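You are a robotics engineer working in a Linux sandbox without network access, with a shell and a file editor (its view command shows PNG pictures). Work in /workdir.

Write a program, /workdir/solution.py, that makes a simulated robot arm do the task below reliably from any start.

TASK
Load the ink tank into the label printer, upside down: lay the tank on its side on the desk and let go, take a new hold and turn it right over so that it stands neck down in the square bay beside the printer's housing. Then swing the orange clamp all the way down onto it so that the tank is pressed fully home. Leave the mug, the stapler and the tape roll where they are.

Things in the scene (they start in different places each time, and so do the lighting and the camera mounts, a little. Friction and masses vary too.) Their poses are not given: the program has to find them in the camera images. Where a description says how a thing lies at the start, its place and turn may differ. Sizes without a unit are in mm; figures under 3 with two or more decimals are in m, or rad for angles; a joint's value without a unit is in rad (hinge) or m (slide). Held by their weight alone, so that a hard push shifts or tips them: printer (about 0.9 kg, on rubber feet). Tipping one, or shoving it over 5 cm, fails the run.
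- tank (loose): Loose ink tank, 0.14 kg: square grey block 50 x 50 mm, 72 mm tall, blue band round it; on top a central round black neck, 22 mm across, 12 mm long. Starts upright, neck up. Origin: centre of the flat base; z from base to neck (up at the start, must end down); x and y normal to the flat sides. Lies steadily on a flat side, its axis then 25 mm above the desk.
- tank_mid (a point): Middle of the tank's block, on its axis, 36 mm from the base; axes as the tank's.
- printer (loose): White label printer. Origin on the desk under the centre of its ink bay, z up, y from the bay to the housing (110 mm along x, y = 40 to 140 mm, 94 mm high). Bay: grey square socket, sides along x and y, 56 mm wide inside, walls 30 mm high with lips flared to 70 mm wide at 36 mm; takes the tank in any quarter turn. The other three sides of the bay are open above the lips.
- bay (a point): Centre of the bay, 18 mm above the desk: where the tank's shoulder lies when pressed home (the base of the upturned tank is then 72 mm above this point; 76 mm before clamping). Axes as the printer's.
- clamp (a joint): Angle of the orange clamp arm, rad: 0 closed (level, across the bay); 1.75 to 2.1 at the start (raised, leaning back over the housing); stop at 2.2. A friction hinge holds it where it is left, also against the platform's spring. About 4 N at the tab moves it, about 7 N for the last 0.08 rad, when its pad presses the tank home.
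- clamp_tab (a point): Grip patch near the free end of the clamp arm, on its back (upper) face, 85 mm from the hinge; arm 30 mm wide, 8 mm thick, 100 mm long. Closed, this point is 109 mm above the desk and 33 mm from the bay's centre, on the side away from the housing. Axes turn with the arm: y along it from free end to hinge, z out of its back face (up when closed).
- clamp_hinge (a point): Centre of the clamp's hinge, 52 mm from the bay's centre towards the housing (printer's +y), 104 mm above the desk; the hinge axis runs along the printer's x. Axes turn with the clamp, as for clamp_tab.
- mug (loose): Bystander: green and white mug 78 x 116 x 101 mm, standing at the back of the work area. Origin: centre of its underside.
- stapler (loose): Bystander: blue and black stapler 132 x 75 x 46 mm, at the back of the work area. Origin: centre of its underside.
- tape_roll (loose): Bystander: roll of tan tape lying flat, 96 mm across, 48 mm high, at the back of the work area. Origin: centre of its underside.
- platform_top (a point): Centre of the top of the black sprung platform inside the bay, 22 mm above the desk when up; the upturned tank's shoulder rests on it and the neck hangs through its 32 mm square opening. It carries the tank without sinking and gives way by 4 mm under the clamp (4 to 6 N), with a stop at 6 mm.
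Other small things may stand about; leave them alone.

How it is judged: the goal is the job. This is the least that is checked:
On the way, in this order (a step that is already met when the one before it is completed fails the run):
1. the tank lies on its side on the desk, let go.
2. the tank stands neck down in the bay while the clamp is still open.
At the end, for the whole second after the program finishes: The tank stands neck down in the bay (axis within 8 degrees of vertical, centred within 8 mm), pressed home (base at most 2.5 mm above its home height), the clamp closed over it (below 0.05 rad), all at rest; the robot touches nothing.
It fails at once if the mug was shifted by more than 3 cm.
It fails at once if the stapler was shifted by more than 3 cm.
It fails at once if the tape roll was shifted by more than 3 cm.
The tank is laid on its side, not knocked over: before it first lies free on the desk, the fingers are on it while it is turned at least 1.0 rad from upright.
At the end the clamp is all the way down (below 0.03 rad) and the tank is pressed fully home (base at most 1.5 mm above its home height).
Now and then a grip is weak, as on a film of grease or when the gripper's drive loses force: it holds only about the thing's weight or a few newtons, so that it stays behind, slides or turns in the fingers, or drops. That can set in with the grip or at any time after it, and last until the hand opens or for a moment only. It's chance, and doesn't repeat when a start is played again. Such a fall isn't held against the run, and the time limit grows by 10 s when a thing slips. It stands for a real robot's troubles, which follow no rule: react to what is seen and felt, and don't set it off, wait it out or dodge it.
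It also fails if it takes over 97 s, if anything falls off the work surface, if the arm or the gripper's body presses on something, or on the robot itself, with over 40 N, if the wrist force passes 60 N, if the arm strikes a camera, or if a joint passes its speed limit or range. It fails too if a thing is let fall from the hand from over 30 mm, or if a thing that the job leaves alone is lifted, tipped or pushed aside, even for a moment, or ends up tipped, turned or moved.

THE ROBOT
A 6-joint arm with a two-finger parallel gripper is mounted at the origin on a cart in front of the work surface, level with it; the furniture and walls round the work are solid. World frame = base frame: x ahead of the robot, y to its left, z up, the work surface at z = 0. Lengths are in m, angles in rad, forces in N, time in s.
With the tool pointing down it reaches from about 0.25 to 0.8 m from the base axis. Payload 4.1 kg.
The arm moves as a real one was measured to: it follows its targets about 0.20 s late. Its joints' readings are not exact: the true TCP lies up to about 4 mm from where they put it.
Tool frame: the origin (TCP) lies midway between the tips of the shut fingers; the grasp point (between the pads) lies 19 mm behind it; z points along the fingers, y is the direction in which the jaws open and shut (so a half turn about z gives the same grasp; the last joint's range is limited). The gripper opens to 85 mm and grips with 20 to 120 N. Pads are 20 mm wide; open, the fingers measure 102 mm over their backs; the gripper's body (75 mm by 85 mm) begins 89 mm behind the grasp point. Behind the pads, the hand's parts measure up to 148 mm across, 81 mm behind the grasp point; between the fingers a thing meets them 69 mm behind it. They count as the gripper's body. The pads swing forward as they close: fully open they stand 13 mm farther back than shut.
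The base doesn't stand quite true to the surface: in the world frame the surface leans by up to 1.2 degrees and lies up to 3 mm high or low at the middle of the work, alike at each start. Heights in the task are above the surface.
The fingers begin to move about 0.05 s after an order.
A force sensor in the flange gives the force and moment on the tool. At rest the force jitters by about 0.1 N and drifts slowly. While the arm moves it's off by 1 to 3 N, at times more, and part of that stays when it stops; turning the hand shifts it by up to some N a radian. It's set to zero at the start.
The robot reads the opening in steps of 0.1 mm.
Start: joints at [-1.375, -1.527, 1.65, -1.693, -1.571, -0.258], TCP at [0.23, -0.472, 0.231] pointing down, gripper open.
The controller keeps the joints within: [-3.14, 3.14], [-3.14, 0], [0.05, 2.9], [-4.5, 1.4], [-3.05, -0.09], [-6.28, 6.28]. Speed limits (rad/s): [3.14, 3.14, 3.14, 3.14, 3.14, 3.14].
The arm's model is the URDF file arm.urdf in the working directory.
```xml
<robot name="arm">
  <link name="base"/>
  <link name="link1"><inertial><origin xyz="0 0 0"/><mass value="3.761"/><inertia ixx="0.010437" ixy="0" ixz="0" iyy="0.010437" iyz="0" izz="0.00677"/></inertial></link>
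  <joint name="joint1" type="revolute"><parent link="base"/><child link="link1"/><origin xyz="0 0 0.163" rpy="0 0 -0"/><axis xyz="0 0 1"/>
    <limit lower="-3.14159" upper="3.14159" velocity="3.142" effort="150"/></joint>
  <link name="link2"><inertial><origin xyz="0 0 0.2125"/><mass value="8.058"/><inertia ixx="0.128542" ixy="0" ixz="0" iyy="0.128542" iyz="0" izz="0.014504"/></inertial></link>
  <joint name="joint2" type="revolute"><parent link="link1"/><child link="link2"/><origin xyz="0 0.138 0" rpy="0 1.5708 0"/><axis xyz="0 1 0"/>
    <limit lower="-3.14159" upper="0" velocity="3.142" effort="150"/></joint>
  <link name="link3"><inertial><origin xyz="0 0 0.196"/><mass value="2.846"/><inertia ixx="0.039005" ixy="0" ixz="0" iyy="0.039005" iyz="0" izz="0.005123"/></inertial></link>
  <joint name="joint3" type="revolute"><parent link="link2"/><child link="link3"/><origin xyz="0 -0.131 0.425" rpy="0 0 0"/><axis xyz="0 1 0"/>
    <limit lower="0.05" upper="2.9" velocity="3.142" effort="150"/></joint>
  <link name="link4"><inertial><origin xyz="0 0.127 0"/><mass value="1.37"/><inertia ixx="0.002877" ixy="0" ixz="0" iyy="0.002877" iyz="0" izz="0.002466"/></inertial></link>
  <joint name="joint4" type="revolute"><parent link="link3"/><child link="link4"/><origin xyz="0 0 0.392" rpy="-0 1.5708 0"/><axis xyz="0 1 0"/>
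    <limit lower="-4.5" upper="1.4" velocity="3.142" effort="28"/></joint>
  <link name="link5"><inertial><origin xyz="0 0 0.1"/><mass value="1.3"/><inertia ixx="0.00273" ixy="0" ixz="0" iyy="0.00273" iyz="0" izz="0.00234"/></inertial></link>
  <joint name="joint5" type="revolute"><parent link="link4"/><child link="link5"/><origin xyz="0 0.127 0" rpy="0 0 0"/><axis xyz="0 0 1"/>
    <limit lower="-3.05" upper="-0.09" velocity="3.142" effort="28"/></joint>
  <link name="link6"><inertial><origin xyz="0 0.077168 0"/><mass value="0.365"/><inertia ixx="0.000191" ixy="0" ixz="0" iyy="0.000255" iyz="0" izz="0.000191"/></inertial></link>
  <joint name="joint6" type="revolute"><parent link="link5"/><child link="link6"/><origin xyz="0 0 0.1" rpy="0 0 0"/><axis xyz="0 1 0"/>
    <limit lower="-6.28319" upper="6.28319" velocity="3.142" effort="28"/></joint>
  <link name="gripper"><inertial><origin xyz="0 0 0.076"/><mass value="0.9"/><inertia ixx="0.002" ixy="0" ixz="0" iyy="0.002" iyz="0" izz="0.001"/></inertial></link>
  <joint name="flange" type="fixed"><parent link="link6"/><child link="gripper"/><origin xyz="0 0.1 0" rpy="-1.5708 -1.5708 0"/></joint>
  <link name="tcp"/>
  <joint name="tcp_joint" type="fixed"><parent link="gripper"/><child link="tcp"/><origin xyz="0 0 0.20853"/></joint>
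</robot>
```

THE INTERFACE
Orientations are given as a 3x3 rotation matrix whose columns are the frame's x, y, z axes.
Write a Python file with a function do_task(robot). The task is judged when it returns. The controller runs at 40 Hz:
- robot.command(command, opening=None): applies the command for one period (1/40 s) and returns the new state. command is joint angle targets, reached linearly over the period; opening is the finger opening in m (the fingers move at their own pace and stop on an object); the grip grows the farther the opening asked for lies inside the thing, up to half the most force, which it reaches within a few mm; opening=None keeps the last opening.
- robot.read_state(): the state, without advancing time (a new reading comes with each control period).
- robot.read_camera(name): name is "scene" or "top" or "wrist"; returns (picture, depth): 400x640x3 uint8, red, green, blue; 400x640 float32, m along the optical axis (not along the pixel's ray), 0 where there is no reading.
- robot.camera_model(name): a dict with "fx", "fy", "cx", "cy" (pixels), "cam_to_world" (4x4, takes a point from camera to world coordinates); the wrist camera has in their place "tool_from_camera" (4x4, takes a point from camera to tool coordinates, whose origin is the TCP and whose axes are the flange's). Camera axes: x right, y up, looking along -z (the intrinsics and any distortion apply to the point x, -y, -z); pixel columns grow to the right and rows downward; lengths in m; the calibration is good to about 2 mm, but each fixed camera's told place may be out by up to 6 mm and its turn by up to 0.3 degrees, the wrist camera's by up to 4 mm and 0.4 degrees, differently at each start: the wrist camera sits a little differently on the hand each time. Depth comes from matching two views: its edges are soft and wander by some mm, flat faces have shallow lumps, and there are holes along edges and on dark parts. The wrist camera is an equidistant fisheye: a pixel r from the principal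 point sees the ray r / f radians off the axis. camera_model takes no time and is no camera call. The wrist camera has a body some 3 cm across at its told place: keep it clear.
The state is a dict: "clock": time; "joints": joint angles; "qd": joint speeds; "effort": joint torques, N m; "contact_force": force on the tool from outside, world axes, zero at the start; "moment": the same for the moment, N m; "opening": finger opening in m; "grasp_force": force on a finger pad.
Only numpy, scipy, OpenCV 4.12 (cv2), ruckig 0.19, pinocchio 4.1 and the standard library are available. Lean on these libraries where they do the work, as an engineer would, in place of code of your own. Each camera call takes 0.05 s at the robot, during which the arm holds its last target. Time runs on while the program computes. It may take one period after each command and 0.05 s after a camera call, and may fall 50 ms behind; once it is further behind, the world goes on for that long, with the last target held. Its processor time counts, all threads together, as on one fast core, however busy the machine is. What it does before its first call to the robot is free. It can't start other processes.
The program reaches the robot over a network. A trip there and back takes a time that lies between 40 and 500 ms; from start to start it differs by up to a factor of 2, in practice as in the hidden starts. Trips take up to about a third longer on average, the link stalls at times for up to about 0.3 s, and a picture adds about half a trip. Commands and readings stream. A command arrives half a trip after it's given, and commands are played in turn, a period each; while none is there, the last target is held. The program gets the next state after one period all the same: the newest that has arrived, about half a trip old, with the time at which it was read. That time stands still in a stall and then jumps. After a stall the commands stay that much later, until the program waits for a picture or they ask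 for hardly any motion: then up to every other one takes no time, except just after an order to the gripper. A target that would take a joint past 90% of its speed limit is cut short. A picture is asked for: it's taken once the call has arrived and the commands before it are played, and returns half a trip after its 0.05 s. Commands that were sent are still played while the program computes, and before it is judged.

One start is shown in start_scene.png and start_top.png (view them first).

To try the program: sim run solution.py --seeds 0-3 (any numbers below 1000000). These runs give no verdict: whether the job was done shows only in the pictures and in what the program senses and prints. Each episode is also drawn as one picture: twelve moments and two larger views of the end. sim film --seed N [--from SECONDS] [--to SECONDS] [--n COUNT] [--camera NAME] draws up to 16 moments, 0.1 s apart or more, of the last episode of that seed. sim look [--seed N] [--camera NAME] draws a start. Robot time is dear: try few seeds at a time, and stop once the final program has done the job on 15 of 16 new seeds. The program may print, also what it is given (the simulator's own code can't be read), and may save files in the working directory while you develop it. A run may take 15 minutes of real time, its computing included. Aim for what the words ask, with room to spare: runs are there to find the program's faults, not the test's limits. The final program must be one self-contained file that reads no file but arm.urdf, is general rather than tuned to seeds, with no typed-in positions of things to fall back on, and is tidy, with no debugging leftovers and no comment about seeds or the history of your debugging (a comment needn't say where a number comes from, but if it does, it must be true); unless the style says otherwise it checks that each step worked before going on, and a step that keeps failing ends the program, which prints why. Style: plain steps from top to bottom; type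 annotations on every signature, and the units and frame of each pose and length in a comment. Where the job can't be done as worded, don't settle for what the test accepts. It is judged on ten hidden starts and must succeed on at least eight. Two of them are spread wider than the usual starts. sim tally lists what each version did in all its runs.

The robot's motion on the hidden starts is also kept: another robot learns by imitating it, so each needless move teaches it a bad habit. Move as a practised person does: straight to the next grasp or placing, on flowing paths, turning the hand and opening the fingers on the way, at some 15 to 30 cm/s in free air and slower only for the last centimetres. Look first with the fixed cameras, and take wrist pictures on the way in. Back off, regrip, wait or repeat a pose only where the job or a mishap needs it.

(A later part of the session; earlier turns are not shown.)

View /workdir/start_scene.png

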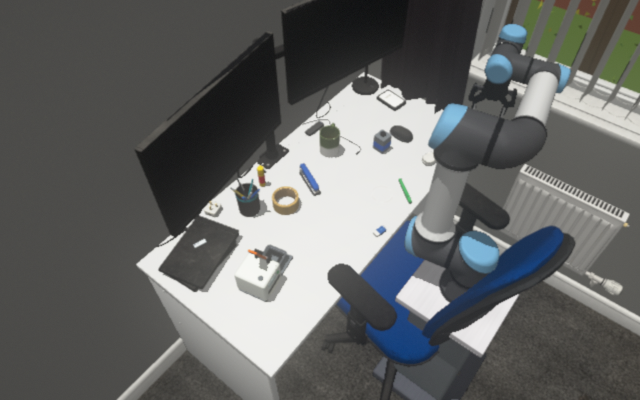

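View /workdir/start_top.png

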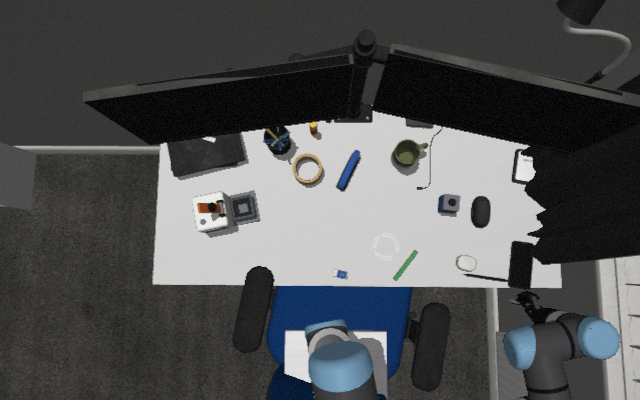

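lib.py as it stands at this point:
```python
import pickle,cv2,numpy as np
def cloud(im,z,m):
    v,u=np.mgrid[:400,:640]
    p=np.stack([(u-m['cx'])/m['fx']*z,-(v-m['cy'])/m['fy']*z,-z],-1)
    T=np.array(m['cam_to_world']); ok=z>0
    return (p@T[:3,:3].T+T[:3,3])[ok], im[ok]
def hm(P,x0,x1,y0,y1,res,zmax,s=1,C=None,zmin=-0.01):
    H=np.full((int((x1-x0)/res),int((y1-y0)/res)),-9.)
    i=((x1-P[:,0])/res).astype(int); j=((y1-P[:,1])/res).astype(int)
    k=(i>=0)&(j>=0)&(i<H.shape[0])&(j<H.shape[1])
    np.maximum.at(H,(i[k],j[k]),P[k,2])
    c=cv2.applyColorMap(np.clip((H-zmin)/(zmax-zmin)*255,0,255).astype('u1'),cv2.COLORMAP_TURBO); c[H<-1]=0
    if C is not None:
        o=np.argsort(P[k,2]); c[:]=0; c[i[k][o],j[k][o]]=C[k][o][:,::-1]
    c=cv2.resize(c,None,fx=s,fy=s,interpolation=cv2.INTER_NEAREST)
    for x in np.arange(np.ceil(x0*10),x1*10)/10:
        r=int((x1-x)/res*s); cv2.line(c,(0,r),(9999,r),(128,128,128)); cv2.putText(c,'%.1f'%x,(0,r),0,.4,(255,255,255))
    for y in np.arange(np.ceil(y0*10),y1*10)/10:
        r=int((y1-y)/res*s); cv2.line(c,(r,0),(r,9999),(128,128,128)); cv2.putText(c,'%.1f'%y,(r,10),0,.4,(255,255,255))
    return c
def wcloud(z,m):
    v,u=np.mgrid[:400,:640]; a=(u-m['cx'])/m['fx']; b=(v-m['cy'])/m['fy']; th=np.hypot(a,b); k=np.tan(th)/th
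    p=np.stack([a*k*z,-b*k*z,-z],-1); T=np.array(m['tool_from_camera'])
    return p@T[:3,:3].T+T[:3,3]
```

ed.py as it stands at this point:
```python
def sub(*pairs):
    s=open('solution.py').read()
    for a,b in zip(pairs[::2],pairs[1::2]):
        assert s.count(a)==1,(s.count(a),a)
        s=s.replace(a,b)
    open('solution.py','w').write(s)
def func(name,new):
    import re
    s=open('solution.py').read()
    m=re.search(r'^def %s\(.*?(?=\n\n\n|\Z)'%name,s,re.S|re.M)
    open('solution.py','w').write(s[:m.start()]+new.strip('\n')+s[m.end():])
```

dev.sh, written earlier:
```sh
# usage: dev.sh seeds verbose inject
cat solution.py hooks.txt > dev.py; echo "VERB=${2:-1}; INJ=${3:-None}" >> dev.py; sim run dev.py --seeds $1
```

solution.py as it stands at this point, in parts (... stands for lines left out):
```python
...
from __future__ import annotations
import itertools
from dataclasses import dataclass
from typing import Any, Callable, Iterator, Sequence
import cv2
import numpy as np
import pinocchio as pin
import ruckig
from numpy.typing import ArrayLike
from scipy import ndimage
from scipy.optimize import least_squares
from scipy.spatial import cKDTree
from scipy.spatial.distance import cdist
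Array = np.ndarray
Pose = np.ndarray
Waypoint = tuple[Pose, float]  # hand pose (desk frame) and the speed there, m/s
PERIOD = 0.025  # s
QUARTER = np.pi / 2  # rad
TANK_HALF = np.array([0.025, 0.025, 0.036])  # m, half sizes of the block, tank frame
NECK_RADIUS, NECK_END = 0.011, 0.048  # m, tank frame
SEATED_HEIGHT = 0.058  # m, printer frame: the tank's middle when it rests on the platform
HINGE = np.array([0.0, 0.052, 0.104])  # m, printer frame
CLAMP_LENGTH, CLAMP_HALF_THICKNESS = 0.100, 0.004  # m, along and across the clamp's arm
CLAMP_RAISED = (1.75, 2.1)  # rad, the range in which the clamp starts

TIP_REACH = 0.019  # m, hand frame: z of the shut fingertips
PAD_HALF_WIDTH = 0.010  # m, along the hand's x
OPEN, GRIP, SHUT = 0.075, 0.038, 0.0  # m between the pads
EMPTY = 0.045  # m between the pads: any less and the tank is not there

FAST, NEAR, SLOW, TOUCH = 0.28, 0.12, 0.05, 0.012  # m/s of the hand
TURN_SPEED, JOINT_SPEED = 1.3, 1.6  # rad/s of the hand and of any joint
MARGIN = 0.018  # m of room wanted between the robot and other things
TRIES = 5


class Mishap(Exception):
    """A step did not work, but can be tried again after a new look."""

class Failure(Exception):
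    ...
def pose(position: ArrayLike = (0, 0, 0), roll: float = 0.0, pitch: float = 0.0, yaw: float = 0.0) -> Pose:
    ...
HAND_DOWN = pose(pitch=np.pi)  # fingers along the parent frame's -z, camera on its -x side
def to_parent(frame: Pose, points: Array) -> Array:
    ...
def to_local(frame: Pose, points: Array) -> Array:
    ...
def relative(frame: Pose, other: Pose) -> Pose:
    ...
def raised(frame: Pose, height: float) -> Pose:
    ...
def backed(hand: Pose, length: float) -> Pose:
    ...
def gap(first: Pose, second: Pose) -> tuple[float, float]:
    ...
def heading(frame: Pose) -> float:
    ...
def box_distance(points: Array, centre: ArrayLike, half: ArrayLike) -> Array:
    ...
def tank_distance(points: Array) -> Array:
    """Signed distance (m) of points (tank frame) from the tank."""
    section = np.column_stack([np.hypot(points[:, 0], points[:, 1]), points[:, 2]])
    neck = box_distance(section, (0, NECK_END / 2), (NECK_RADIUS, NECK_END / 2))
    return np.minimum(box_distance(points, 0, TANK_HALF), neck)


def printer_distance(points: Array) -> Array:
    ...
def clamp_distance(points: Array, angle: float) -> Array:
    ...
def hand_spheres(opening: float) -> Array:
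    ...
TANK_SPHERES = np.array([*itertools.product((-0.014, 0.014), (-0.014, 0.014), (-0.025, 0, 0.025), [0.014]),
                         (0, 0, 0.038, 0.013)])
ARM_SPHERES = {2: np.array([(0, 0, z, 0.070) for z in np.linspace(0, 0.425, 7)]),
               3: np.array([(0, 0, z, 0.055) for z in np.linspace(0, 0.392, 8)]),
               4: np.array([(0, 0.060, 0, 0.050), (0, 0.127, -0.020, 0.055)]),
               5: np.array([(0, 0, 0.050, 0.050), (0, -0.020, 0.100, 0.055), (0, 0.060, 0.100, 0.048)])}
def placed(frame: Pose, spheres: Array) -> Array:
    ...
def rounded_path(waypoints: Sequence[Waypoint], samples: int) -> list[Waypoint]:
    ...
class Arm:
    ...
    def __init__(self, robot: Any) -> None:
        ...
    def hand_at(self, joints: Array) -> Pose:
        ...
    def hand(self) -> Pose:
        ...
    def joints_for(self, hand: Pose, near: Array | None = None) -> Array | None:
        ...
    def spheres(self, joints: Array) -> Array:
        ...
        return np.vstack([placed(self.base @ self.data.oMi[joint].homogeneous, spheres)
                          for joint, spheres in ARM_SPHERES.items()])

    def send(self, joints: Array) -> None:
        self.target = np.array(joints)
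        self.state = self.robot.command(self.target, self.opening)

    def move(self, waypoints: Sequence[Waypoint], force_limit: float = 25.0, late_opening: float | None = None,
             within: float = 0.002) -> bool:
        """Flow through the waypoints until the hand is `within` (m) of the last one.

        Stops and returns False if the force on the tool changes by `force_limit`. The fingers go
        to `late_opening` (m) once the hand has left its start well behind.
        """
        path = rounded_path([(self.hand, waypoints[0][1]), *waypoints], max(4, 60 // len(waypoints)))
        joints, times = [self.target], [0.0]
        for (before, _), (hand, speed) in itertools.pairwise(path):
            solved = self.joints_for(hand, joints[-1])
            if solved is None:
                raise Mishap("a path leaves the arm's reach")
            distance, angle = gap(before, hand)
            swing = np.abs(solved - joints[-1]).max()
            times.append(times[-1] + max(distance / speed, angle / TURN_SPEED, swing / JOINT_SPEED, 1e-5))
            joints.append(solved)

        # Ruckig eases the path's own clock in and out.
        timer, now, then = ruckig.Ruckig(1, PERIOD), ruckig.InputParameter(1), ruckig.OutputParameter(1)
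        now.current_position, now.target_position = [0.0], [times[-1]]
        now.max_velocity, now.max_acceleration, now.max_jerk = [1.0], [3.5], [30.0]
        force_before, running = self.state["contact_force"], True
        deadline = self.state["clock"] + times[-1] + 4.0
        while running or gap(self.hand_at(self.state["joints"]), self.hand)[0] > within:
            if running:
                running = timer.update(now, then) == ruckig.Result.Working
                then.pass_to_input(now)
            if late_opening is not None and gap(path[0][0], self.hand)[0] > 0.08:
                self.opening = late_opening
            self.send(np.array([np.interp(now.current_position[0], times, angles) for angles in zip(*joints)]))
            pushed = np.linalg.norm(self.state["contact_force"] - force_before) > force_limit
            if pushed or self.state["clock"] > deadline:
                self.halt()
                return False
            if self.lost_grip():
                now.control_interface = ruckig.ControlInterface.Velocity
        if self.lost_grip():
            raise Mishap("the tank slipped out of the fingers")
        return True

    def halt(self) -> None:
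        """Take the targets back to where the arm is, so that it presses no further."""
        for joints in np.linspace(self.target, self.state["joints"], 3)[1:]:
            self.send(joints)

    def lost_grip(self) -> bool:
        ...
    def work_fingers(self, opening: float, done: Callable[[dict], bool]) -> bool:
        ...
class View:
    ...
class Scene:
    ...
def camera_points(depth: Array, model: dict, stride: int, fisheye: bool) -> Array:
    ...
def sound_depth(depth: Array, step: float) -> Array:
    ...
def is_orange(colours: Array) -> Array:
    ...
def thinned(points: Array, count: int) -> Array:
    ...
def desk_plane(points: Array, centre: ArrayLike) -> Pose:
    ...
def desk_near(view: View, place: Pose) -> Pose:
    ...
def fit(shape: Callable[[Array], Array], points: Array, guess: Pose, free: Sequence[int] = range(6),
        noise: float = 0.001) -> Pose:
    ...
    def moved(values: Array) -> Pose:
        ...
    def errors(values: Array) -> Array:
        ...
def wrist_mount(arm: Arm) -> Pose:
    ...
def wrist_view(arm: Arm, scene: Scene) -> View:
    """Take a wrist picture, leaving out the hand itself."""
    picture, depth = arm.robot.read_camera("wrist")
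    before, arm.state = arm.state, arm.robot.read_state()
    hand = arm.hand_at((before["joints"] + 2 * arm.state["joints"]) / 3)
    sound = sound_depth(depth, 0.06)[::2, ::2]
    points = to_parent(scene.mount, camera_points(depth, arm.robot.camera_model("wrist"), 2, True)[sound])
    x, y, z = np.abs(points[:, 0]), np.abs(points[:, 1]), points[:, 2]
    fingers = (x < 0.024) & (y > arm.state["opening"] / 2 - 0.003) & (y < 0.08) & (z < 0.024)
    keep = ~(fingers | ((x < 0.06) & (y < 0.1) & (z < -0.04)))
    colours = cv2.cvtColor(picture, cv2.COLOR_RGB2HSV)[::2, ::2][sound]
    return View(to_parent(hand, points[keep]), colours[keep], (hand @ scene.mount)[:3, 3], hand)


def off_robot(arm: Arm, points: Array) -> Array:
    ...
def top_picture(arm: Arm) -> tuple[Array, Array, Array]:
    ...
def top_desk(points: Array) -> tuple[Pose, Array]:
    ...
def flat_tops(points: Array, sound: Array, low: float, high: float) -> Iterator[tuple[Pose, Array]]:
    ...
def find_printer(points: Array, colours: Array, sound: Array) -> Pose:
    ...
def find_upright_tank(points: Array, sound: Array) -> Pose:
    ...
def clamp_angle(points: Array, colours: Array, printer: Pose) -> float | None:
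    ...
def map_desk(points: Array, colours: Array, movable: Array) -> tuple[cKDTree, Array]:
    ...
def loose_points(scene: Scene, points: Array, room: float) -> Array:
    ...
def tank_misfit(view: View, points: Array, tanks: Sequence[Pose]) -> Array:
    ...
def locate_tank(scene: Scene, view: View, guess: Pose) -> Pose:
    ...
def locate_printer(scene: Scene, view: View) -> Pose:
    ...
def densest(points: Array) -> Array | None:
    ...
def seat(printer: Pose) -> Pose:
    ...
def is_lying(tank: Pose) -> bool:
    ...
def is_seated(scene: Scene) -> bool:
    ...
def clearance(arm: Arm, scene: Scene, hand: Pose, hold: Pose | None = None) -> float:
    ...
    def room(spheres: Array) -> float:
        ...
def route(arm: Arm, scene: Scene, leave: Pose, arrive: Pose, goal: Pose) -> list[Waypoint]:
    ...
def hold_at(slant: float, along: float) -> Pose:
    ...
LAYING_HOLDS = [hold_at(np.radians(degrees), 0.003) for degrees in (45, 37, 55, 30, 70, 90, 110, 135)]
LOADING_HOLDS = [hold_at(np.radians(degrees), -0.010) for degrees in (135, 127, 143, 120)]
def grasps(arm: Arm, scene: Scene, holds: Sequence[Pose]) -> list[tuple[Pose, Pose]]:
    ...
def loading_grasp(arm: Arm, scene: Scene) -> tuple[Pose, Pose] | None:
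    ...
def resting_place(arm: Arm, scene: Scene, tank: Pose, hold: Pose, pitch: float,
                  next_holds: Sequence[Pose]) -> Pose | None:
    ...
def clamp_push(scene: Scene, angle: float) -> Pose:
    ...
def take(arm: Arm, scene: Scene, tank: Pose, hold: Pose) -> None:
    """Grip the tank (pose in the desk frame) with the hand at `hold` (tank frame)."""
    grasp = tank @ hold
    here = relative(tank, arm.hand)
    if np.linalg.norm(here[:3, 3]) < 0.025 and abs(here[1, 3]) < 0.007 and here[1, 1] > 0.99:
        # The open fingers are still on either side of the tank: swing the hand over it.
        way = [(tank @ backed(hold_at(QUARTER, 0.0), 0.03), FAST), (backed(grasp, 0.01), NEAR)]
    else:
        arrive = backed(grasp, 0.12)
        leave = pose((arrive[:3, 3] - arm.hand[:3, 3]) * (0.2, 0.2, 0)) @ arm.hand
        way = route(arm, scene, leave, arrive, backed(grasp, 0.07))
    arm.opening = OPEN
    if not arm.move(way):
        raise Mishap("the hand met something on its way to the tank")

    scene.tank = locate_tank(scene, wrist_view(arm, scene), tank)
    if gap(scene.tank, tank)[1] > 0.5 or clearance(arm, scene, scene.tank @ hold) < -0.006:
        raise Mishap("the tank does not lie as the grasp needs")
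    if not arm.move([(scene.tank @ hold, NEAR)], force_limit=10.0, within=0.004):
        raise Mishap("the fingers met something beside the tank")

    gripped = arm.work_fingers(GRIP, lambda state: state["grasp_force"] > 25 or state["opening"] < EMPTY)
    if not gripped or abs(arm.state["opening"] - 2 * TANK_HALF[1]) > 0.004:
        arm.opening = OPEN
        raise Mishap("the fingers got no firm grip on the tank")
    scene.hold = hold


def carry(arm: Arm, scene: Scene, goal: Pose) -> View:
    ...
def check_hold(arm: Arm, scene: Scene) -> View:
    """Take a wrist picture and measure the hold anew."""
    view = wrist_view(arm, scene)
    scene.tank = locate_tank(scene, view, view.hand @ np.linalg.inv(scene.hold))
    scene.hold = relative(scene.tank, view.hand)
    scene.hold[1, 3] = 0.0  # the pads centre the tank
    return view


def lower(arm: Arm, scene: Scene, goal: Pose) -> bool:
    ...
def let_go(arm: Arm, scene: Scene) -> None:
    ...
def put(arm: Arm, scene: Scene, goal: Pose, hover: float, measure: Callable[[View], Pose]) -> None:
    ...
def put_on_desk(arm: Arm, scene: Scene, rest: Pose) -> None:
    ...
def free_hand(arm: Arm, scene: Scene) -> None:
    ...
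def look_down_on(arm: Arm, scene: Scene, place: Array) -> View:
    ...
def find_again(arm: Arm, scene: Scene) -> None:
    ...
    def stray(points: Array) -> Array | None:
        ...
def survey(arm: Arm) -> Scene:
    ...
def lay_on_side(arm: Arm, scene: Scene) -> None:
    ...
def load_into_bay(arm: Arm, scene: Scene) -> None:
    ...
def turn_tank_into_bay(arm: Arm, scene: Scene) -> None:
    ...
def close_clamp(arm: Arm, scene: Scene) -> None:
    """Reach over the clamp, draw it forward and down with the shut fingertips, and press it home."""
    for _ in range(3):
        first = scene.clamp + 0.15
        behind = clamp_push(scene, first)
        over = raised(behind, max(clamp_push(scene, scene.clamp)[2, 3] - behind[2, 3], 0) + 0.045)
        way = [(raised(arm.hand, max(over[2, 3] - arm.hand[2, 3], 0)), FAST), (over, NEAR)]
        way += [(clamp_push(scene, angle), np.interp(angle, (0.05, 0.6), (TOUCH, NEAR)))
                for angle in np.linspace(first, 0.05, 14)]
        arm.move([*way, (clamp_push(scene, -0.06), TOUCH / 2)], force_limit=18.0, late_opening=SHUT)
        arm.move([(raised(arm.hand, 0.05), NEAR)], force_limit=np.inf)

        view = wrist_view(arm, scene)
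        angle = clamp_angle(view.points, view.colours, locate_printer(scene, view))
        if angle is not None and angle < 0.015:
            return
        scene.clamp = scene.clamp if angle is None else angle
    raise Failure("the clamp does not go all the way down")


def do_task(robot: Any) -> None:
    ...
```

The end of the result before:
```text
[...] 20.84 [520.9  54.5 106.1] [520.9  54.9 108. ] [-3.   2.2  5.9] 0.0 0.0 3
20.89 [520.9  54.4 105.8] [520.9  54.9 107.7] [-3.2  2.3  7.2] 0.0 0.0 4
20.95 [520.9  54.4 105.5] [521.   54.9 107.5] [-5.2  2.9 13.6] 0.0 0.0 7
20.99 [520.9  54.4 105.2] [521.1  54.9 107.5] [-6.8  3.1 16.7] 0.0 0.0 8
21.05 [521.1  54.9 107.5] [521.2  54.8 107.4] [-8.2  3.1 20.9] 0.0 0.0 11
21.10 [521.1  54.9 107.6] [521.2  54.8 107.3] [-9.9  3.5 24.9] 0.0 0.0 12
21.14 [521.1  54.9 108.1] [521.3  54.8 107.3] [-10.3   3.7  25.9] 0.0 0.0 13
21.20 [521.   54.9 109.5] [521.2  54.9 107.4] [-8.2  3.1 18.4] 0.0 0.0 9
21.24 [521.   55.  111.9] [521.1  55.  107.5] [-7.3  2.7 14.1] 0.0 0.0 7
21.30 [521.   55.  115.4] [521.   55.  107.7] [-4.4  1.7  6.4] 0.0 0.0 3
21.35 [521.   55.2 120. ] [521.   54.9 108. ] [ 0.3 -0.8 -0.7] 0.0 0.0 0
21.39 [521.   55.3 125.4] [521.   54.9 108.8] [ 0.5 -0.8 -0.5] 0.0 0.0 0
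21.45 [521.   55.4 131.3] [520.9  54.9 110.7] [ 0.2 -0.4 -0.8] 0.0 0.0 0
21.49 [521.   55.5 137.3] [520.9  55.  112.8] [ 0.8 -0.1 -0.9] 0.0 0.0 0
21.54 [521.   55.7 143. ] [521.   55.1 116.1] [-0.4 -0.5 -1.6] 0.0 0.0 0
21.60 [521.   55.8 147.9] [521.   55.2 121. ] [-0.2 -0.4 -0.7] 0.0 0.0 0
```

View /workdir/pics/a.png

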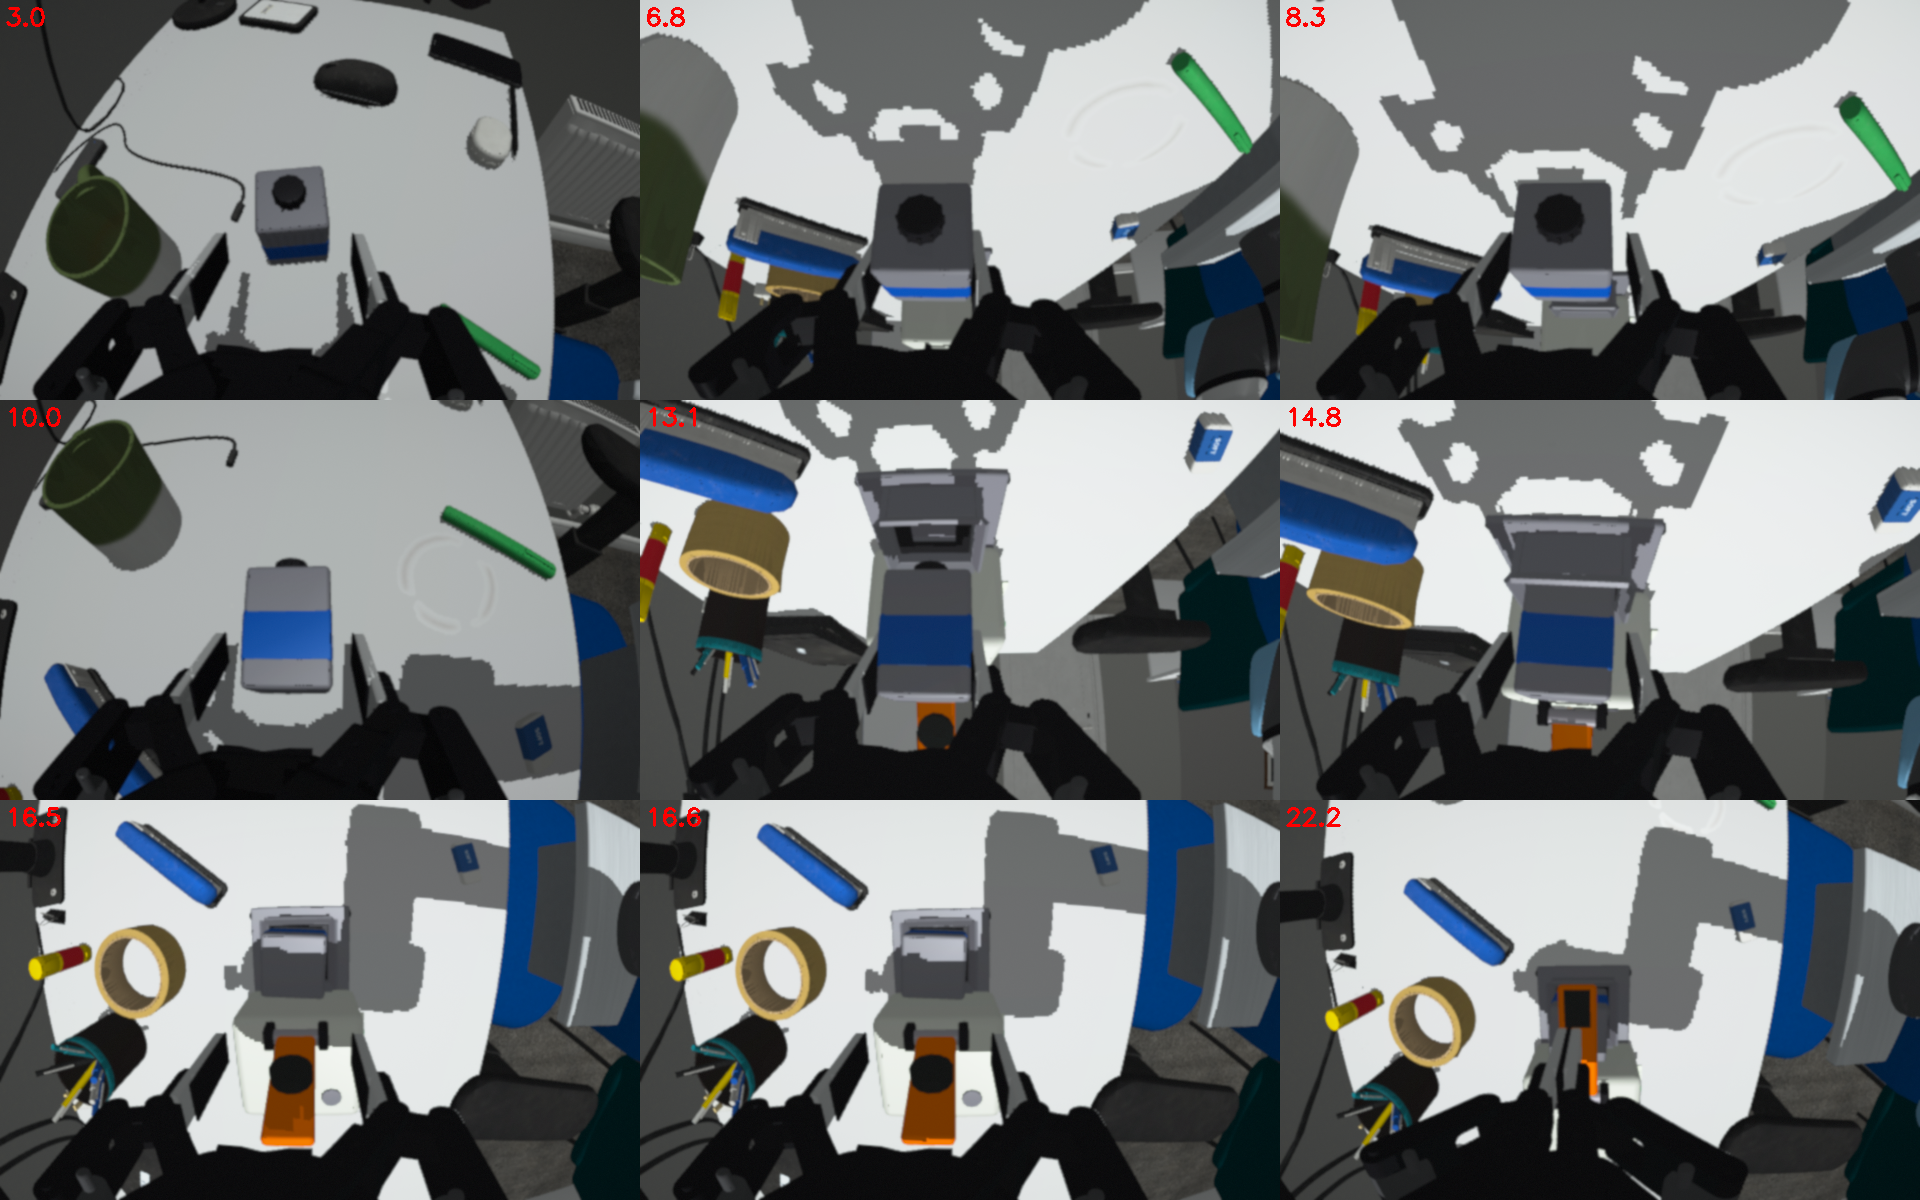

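```bash
cd /workdir; export OMP_NUM_THREADS=1 OPENBLAS_NUM_THREADS=1; cat > rp.py <<'E'
from lib import *
import solution as S
np.set_printoptions(precision=1,suppress=True,linewidth=200)
class R:
    def __init__(s,r): s.r=r; s.i=0; s.s=r['state']
    def read_state(s): return s.s
    def camera_model(s,n): return s.r['m'][n]
    def read_camera(s,n):
        p=s.r['pics'][s.i]; s.i+=1; s.s=p[2]; return p[1]
def load(k):
    r=pickle.load(open(f'data/r{k}.pkl','rb')); rb=R(r); a=S.Arm(rb); sc=S.survey(a); V=[]
    for i,p in enumerate(r['pics'][2:],2):
        if p[0]!='wrist': continue
        rb.i=i; a.state=dict(p[2]); a.state['opening']=[l[2] for l in r['log'] if l[2]['clock']<p[2]['clock']][-1]['opening']; V.append(S.wrist_view(a,sc))
    return a,sc,V
def fm(r): return f'{r[:3,3]*1000} z{r[:3,2]*57.3} y{r[:3,1]*57.3}'
E
python3 - <<'E'
from ed import *
sub('(y > arm.state["opening"] / 2 - 0.003)','(y > min(before["opening"], arm.state["opening"]) / 2 - 0.002)',
"    fingers = (x < 0.024) & (y > min(before[\"opening\"], arm.state[\"opening\"]) / 2 - 0.002)","    opening = min(before[\"opening\"], arm.state[\"opening\"])\n    fingers = (x < 0.024) & (y > opening / 2 - 0.002)")
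E
cat > t1.py <<'E'
from rp import *
a,sc,V=load('0.382279')
G=[S.pose((.546,-.258,.036),yaw=1.92)]+[V[i].hand@np.linalg.inv(S.LAYING_HOLDS[0]) for i in(1,2)]+[S.backed(V[3].hand,-.01)@np.linalg.inv(S.LOADING_HOLDS[0])]+[V[i].hand@np.linalg.inv(S.LOADING_HOLDS[0]) for i in(4,5)]
sc.printer=S.pose((.52,.0765,.002),yaw=.052)
rng=np.random.default_rng(0)
for r in (0,.003,.005,.007):
    def td(p):
        s=np.column_stack([np.hypot(p[:,0],p[:,1]),p[:,2]])
        return np.minimum(S.box_distance(p,0,S.TANK_HALF-r)-r,S.box_distance(s,(0,.024),(.011,.024)))
    S.tank_distance=td; print(r)
    for v,g in zip(V,G):
        o=[]
        for k in range(6):
            t=S.relative(g,S.locate_tank(sc,v,g@S.pose(rng.normal(0,.002,3),*rng.normal(0,.03,3))))
            o.append(np.r_[t[:3,3]*1000,S.pin.log3(t[:3,:3])*57.3])
        print('  ',np.mean(o,0),np.std(o,0))
E
python3 t1.py
```

```text
0
   [-0.3  0.  -0.1  0.5 -0.8 -0.6] [0.  0.1 0.  0.1 0.1 0.1]
   [-0.7 -0.6 -0.2 -0.1  0.3  0.3] [0.  0.1 0.  0.  0.1 0.1]
   [-0.7 -0.5  0.7  0.3  0.3  0.1] [0. 0. 0. 0. 0. 0.]
   [ 1.7 -0.9  0.9  0.2  9.6 -0.3] [0.  0.1 0.1 0.  0.1 0. ]
   [ 1.  -0.9  1.2 -0.4  7.9 -0. ] [0.1 1.4 1.  1.9 0.1 0.1]
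   [ 2.2 -0.2  1.4 -2.1  8.2  3.2] [0.1 1.6 0.1 0.4 0.1 0.2]
0.003
   [-0.3 -0.1 -0.1  0.5 -0.8 -0.7] [0.  0.1 0.  0.1 0.  0.1]
   [-0.7 -0.5 -0.1 -0.   0.3  0.3] [0.  0.1 0.  0.  0.1 0.1]
   [-0.6 -0.4  0.7  0.2  0.3  0.1] [0. 0. 0. 0. 0. 0.]
   [ 1.7  0.1  0.5  0.6  9.6 -0.3] [0.1 0.  0.2 0.  0.1 0.1]
   [ 1.  -0.5  1.1 -0.4  7.9  0. ] [0.  0.9 0.1 1.4 0.1 0.1]
   [ 2.2 -0.   1.  -1.9  8.3  3.2] [0.  0.2 0.  0.6 0.1 0.2]
0.005
   [-0.2  0.3  0.   0.6 -0.7 -0.6] [0.  0.1 0.  0.1 0.1 0. ]
   [-0.6 -0.3 -0.   0.   0.3  0.3] [0.  0.1 0.  0.  0.1 0. ]
   [-0.5 -0.1  0.8  0.3  0.3  0. ] [0.  0.1 0.  0.1 0.  0. ]
   [ 1.7  0.4 -0.   0.7  9.6 -0.3] [0.  0.1 0.  0.1 0.1 0. ]
   [ 0.9  0.2  0.4  0.3  7.9 -0. ] [0.  0.2 0.1 0.3 0.1 0.2]
   [ 2.1  0.   0.1 -2.3  8.2  3.1] [0.  0.1 0.1 0.3 0.1 0.1]
0.007
   [-0.1  0.4  0.2  0.7 -0.6 -0.6] [0.  0.2 0.  0.1 0.  0.1]
   [-0.5 -0.2  0.2 -0.   0.5  0.4] [0.  0.  0.  0.  0.1 0. ]
   [-0.4  0.   1.   0.3  0.3 -0. ] [0. 0. 0. 0. 0. 0.]
   [ 1.8  0.6 -0.2  1.5  9.6 -0.2] [0.  0.1 0.1 0.1 0.1 0. ]
   [ 1.   0.2 -0.2  0.3  7.9 -0. ] [0.1 0.1 0.2 0.3 0.  0.1]
   [ 1.9  0.  -1.3 -2.7  8.   3.2] [0.1 0.2 0.1 0.9 0.1 0.2]
```

```bash
cd /workdir; python3 - <<'E'
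from ed import *
sub('''from the tank."""
    section =''','''from the tank, its edges as soft as depth shows them."""
    soft = 0.005  # m
    section =''',
"box_distance(points, 0, TANK_HALF), neck)","box_distance(points, 0, TANK_HALF - soft) - soft, neck)",
'''    scene.hold = relative(scene.tank, view.hand)
    scene.hold[1, 3] = 0.0  # the pads centre the tank
''','''    seen = relative(scene.tank, view.hand)
    # Between the flat pads the tank can only slide in their plane and turn about their normal.
    scene.hold = pose(seen[:3, 3] * (1, 0, 1), pitch=np.arctan2(-seen[0, 2], -seen[2, 2])) @ HAND_DOWN
''',
"0.03), FAST), (backed(grasp, 0.01), NEAR)]","0.03), FAST), (grasp, NEAR)]",
'''    if not arm.move([(scene.tank @ hold, NEAR)], force_limit=10.0, within=0.004):
''','''    distance, angle = gap(arm.hand, scene.tank @ hold)
    if (distance > 0.0035 or angle > 0.04) and not arm.move([(scene.tank @ hold, NEAR)], 10.0, within=0.004):
''',
"FAST, NEAR, SLOW, TOUCH = 0.28, 0.12, 0.05, 0.012","FAST, NEAR, SLOW, TOUCH = 0.28, 0.14, 0.05, 0.014",
"MARGIN = 0.018","BUMP = 28.0  # N of change in the force on the tool that stops any move\nMARGIN = 0.018",
"clamp_push(scene, -0.06), TOUCH / 2)], force_limit=18.0","clamp_push(scene, -0.075), TOUCH / 3)], force_limit=15.0",
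"np.interp(angle, (0.05, 0.6), (TOUCH, NEAR))","np.interp(angle, (0.03, 0.6), (TOUCH / 2, NEAR))","np.linspace(first, 0.05, 14)","np.linspace(first, 0.03, 14)",
"        arm.move([(raised(arm.hand, 0.05), NEAR)], force_limit=np.inf)","        arm.move([(raised(arm.hand, 0.05), NEAR)])",
"angle < 0.015","angle < 0.02")
s=open('solution.py').read()
a=s.index("    def move(self"); b=s.index("    def halt(self")
s=s[:a]+'''    def time_path(self, waypoints: Sequence[Waypoint]) -> tuple[list[float], list[Array]]:
        """Times (s, at full speed) and joint angles along the rounded path from here through the waypoints."""
        path = rounded_path([(self.hand, waypoints[0][1]), *waypoints], max(6, 60 // len(waypoints)))
        times, joints = [0.0], [self.target]
        for (before, _), (hand, speed) in itertools.pairwise(path):
            solved = self.joints_for(hand, joints[-1])
            if solved is None:
                raise Mishap("a path leaves the arm's reach")
            distance, angle = gap(before, hand)
            swing = np.abs(solved - joints[-1]).max()
            times.append(times[-1] + max(distance / speed, angle / TURN_SPEED, swing / JOINT_SPEED, 1e-5))
            joints.append(solved)
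        return times, joints

    def move(self, waypoints: Sequence[Waypoint], force_limit: float = BUMP, within: float = 0.002,
             shut_above: float = np.inf) -> bool:
        """Flow through the waypoints until the hand is `within` (m) of the last one.

        Stops and returns False on a bump, or if the force grows by `force_limit` once the hand has
        done turning (turning shifts the sensor). The fingers shut above the height `shut_above` (m, desk frame).
        """
        times, joints = self.time_path(waypoints)
        # Ruckig eases the path's own clock in and out.
        timer, now, then = ruckig.Ruckig(1, PERIOD), ruckig.InputParameter(1), ruckig.OutputParameter(1)
        now.current_position, now.target_position = [0.0], [times[-1]]
        now.max_velocity, now.max_acceleration, now.max_jerk = [1.0], [3.5], [30.0]
        deadline = self.state["clock"] + times[-1] + 5.0
        unloaded, running, stale = None, True, 0
        while True:
            clock, force = self.state["clock"], self.state["contact_force"]
            distance, angle = gap(self.hand_at(self.state["joints"]), waypoints[-1][0])
            if unloaded is None and angle < 0.05:
                unloaded = force
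            touching = unloaded is not None and force_limit < BUMP and np.linalg.norm(force - unloaded) > force_limit
            if touching or np.linalg.norm(force) > max(BUMP, self.pressing + 8.0) or clock > deadline:
                self.halt()
                return False
            if self.lost_grip():
                now.control_interface = ruckig.ControlInterface.Velocity  # brake
                if not running:
                    raise Mishap("the tank slipped out of the fingers")
            elif not running and distance + 0.1 * angle < within:
                self.pressing = 0.0
                return True
            feeling_blind = force_limit < BUMP and stale > 3 and distance < 0.012
            if running and not feeling_blind:
                running = timer.update(now, then) == ruckig.Result.Working
                then.pass_to_input(now)
            if self.hand[2, 3] > shut_above:
                self.opening = SHUT
            self.send(np.array([np.interp(now.current_position[0], times, angles) for angles in zip(*joints)]))
            stale = stale + 1 if self.state["clock"] == clock else 0

'''+s[b:]
s=s.replace("max(BUMP, self.pressing + 8.0)","bump").replace("                self.pressing = 0.0\n","").replace("        unloaded, running, stale = None, True, 0\n","        bump = max(BUMP, np.linalg.norm(self.state[\"contact_force\"]) + 15.0)  # a move may start in contact\n        unloaded, running, stale = None, True, 0\n")
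s=s.replace("late_opening=SHUT","shut_above=0.15")
open('solution.py','w').write(s)
E
sh dev.sh 0-2
```

```text
seed 0: ran (23.37 s, 0.38 s of it while the program computed)
  peaks (forces smoothed over 0.04 s; joint_speed as a share of its limit): {'wrist_N': 27.62, 'joint_speed': 0.51}
  printed:
    0.1-0.1 clamp_angle 2.0735394016463227  cpu0.00
    0.0-0.5 survey   cpu0.26
    0.5-0.5 route   cpu0.01
    3.0-3.0 locate_tank [ 557.1 -236.    35.5] z[ 0.5  0.  57.3] y[ -0.8 -57.3   0. ]  cpu0.02
    0.5-4.4 take   dF[-9.2 -0.3  7.6]
    4.4-4.4 route   cpu0.01
    6.9-6.9 locate_tank [527.7 -88.1  54.5] z[ 30.5 -48.5   0.4] y[-48.5 -30.5  -0.8]  cpu0.02
    6.7-6.9 check_hold  [ 4.5 -0.3  2.9] z[-40.2   0.5 -40.8] y[ 0.8 57.3 -0.1] cpu0.03
    6.9-8.0 lower True  dF[ 0.3  0.9 -0.4]
    8.4-8.4 locate_tank [528.1 -88.7  29.1] z[ 30.7 -48.4  -0.2] y[-48.4 -30.7  -1.3]  cpu0.02
    8.0-8.4 let_go  [186.6 -39.   28.9] z[ 40.2 -40.8   0.1] y[40.8 40.2  0.1] dF[ 0.2 -0.3  4.4]
    10.6-10.6 locate_tank [526.9 -89.   24.8] z[ 31.4 -47.9  -0.4] y[-47.9 -31.4   0.6]  cpu0.02
    8.4-11.3 take   dF[  0.6  -1.4 -11.1]
    11.3-11.3 route   cpu0.01
    13.8-13.8 locate_tank [532.1 101.9 102.5] z[  0.4  -0.3 -57.3] y[-55.9  12.7  -0.5]  cpu0.02
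    13.7-13.8 check_hold  [  4.1  -0.  -10.5] z[-40.6   0.2  40.4] y[-0.2 57.3 -0.5] cpu0.03
    13.8-13.8 locate_printer [528.6 105.5   3.3] z[-1.   0.1 57.3] y[12.9 55.8  0.2]  cpu0.04
    13.8-15.2 lower True  dF[-1.3 -0.   4.5]
    15.6-15.6 locate_tank [527.8 104.9  61.8] z[  1.2  -0.1 -57.3] y[-55.8  12.9  -1.2]  cpu0.02
    15.2-15.6 let_go  [ 0.5 -0.4 -0.5] z[-0.2 -1.2 57.3] y[ 0.  57.3  1.2] dF[ 1.   0.4 -2.4]
    22.0-22.0 locate_printer [527.5 106.1   1.4] z[-0.3 -0.  57.3] y[12.3 56.   0.1]  cpu0.03
    22.0-22.0 clamp_angle 0.012476941261495969  cpu0.00
    15.6-22.0 close_clamp   dF[-8.9 -2.2 21.5]
    The tank is loaded and clamped.
    key 0.381007
seed 1: ran (23.17 s, 0.36 s of it while the program computed)
  peaks (forces smoothed over 0.04 s; joint_speed as a share of its limit): {'wrist_N': 25.13, 'joint_speed': 0.4}
  printed:
    0.1-0.1 clamp_angle 1.851981037230953  cpu0.00
    0.0-0.5 survey   cpu0.23
    0.5-0.5 route   cpu0.01
    3.6-3.6 locate_tank [539.8 -59.9  36.6] z[ 0.6 -0.1 57.3] y[-57.3   0.9   0.6]  cpu0.02
    0.5-5.0 take   dF[-6.1  7.9 24.5]
    5.0-5.0 route   cpu0.01
    7.3-7.3 locate_tank [522.2  40.6  54.8] z[ 13.6 -55.7   0.3] y[-55.7 -13.6   0.3]  cpu0.01
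    7.1-7.3 check_hold  [4.2 0.3 3.3] z[-28.4  -0.1 -49.8] y[-0.3 57.3  0.1] cpu0.02
    7.3-8.3 lower True  dF[-0.5  1.1  0.2]
    8.8-8.8 locate_tank [521.7  39.5  28.9] z[ 13.7 -55.6  -0.2] y[-55.6 -13.7  -2.3]  cpu0.02
    8.3-8.8 let_go  [162.7  21.1  29.1] z[57.3 -0.   0.2] y[ 0.  57.3  1.1] dF[-0.3 -0.4  3.6]
    10.8-10.8 locate_tank [521.   39.1  25.5] z[ 14.3 -55.5  -0. ] y[-55.5 -14.3   0.7]  cpu0.02
    8.8-11.6 take   dF[-6.3  9.  29.6]
    11.6-11.6 route   cpu0.02
    13.8-13.8 locate_tank [502.7 205.   99.1] z[  0.4  -0.7 -57.3] y[-55.6 -13.9  -0.3]  cpu0.02
    13.6-13.8 check_hold  [  6.7  -0.1 -13.8] z[-50.   -0.1  28. ] y[-0.2 57.3 -0.3] cpu0.03
    13.8-13.8 locate_printer [507.5 199.9   2.9] z[-1.1 -0.3 57.3] y[-13.4  55.7   0. ]  cpu0.04
    13.8-15.1 lower True  dF[-0.7 -1.1  4.4]
    15.5-15.5 locate_tank [506.5 198.9  61.5] z[  2.2   0.7 -57.3] y[-55.7 -13.4  -2.3]  cpu0.02
    15.1-15.5 let_go  [ 0.7  0.  -0.6] z[-0.1 -2.3 57.3] y[ 0.  57.3  2.3] dF[ 0.3  1.  -2.5]
    21.8-21.8 locate_printer [504.9 199.4   0.7] z[-0.1  0.1 57.3] y[-13.7  55.6  -0.1]  cpu0.03
    21.8-21.8 clamp_angle 0.008893675174557136  cpu0.00
    15.5-21.8 close_clamp   dF[-6.6 -3.9 32.6]
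    The tank is loaded and clamped.
    key 0.380789
seed 2: ran (22.08 s, 0.38 s of it while the program computed)
  peaks (forces smoothed over 0.04 s; joint_speed as a share of its limit): {'wrist_N': 26.6, 'joint_speed': 0.41}
  printed:
    0.1-0.1 clamp_angle 1.9615698436655522  cpu0.00
    0.0-0.4 survey   cpu0.25
    0.4-0.4 route   cpu0.01
    3.0-3.0 locate_tank [ 515.3 -246.2   34.2] z[ 0.9 -0.1 57.3] y[-56.6   9.    0.9]  cpu0.02
    0.4-4.4 take   dF[-1.9  1.1 12.1]
    4.4-4.4 route   cpu0.01
    6.5-6.5 locate_tank [523.8 -66.9  54.9] z[ 11.6 -56.1   0.1] y[-56.1 -11.6   0.2]  cpu0.02
    6.4-6.5 check_hold  [ 4.1 -0.1  3. ] z[-40.5  -0.1 -40.6] y[-0.2 57.3 -0. ] cpu0.03
    6.5-7.6 lower True  dF[0.2 0.1 1.3]
    7.9-7.9 locate_tank [523.7 -68.   28. ] z[ 11.5 -56.1  -0.2] y[-56.1 -11.5   0.1]  cpu0.02
    7.6-7.9 let_go  [207.5  11.6  30. ] z[ 52.9 -21.9   0.1] y[21.9 52.9 -0.5] dF[-0.4 -0.4  3.1]
    9.9-9.9 locate_tank [523.6 -70.5  23.3] z[ 11.7 -56.1  -0.3] y[-56.1 -11.7   1.1]  cpu0.02
    7.9-10.6 take   dF[-2.4  3.3 16. ]
    10.6-10.6 route   cpu0.01
    12.8-12.8 locate_tank [574.  133.8 102.9] z[ -0.2  -0.5 -57.3] y[-56.3  10.8   0.1]  cpu0.02
    12.7-12.8 check_hold  [  4.2  -0.3 -10. ] z[-46.1  -0.1  34.1] y[-0.1 57.3  0.1] cpu0.03
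    12.8-12.8 locate_printer [567.7 137.8   2.6] z[-0.4  0.1 57.3] y[10.9 56.2  0. ]  cpu0.04
    12.8-14.2 lower True  dF[-0.5  0.1  4. ]
    14.5-14.5 locate_tank [567.  137.2  61.5] z[  0.5  -0.1 -57.3] y[-56.2  10.9  -0.5]  cpu0.02
    14.2-14.5 let_go  [ 0.7  0.1 -0.9] z[-0.  -0.5 57.3] y[ 0.  57.3  0.5] dF[ 0.9  0.1 -3. ]
    20.7-20.7 locate_printer [565.3 137.6  -0.7] z[ 0.4  0.  57.3] y[10.7 56.3 -0.1]  cpu0.03
    20.7-20.7 clamp_angle 0.011243050577910613  cpu0.00
    14.5-20.7 close_clamp   dF[-9.9 -4.4 26.9]
    The tank is loaded and clamped.
    key 0.367022
seed 0 drawn, picture: /workdir/pics/film_13_0.png
seed 1 drawn, picture: /workdir/pics/film_13_1.png
seed 2 drawn, picture: /workdir/pics/film_13_2.png
3 run
```

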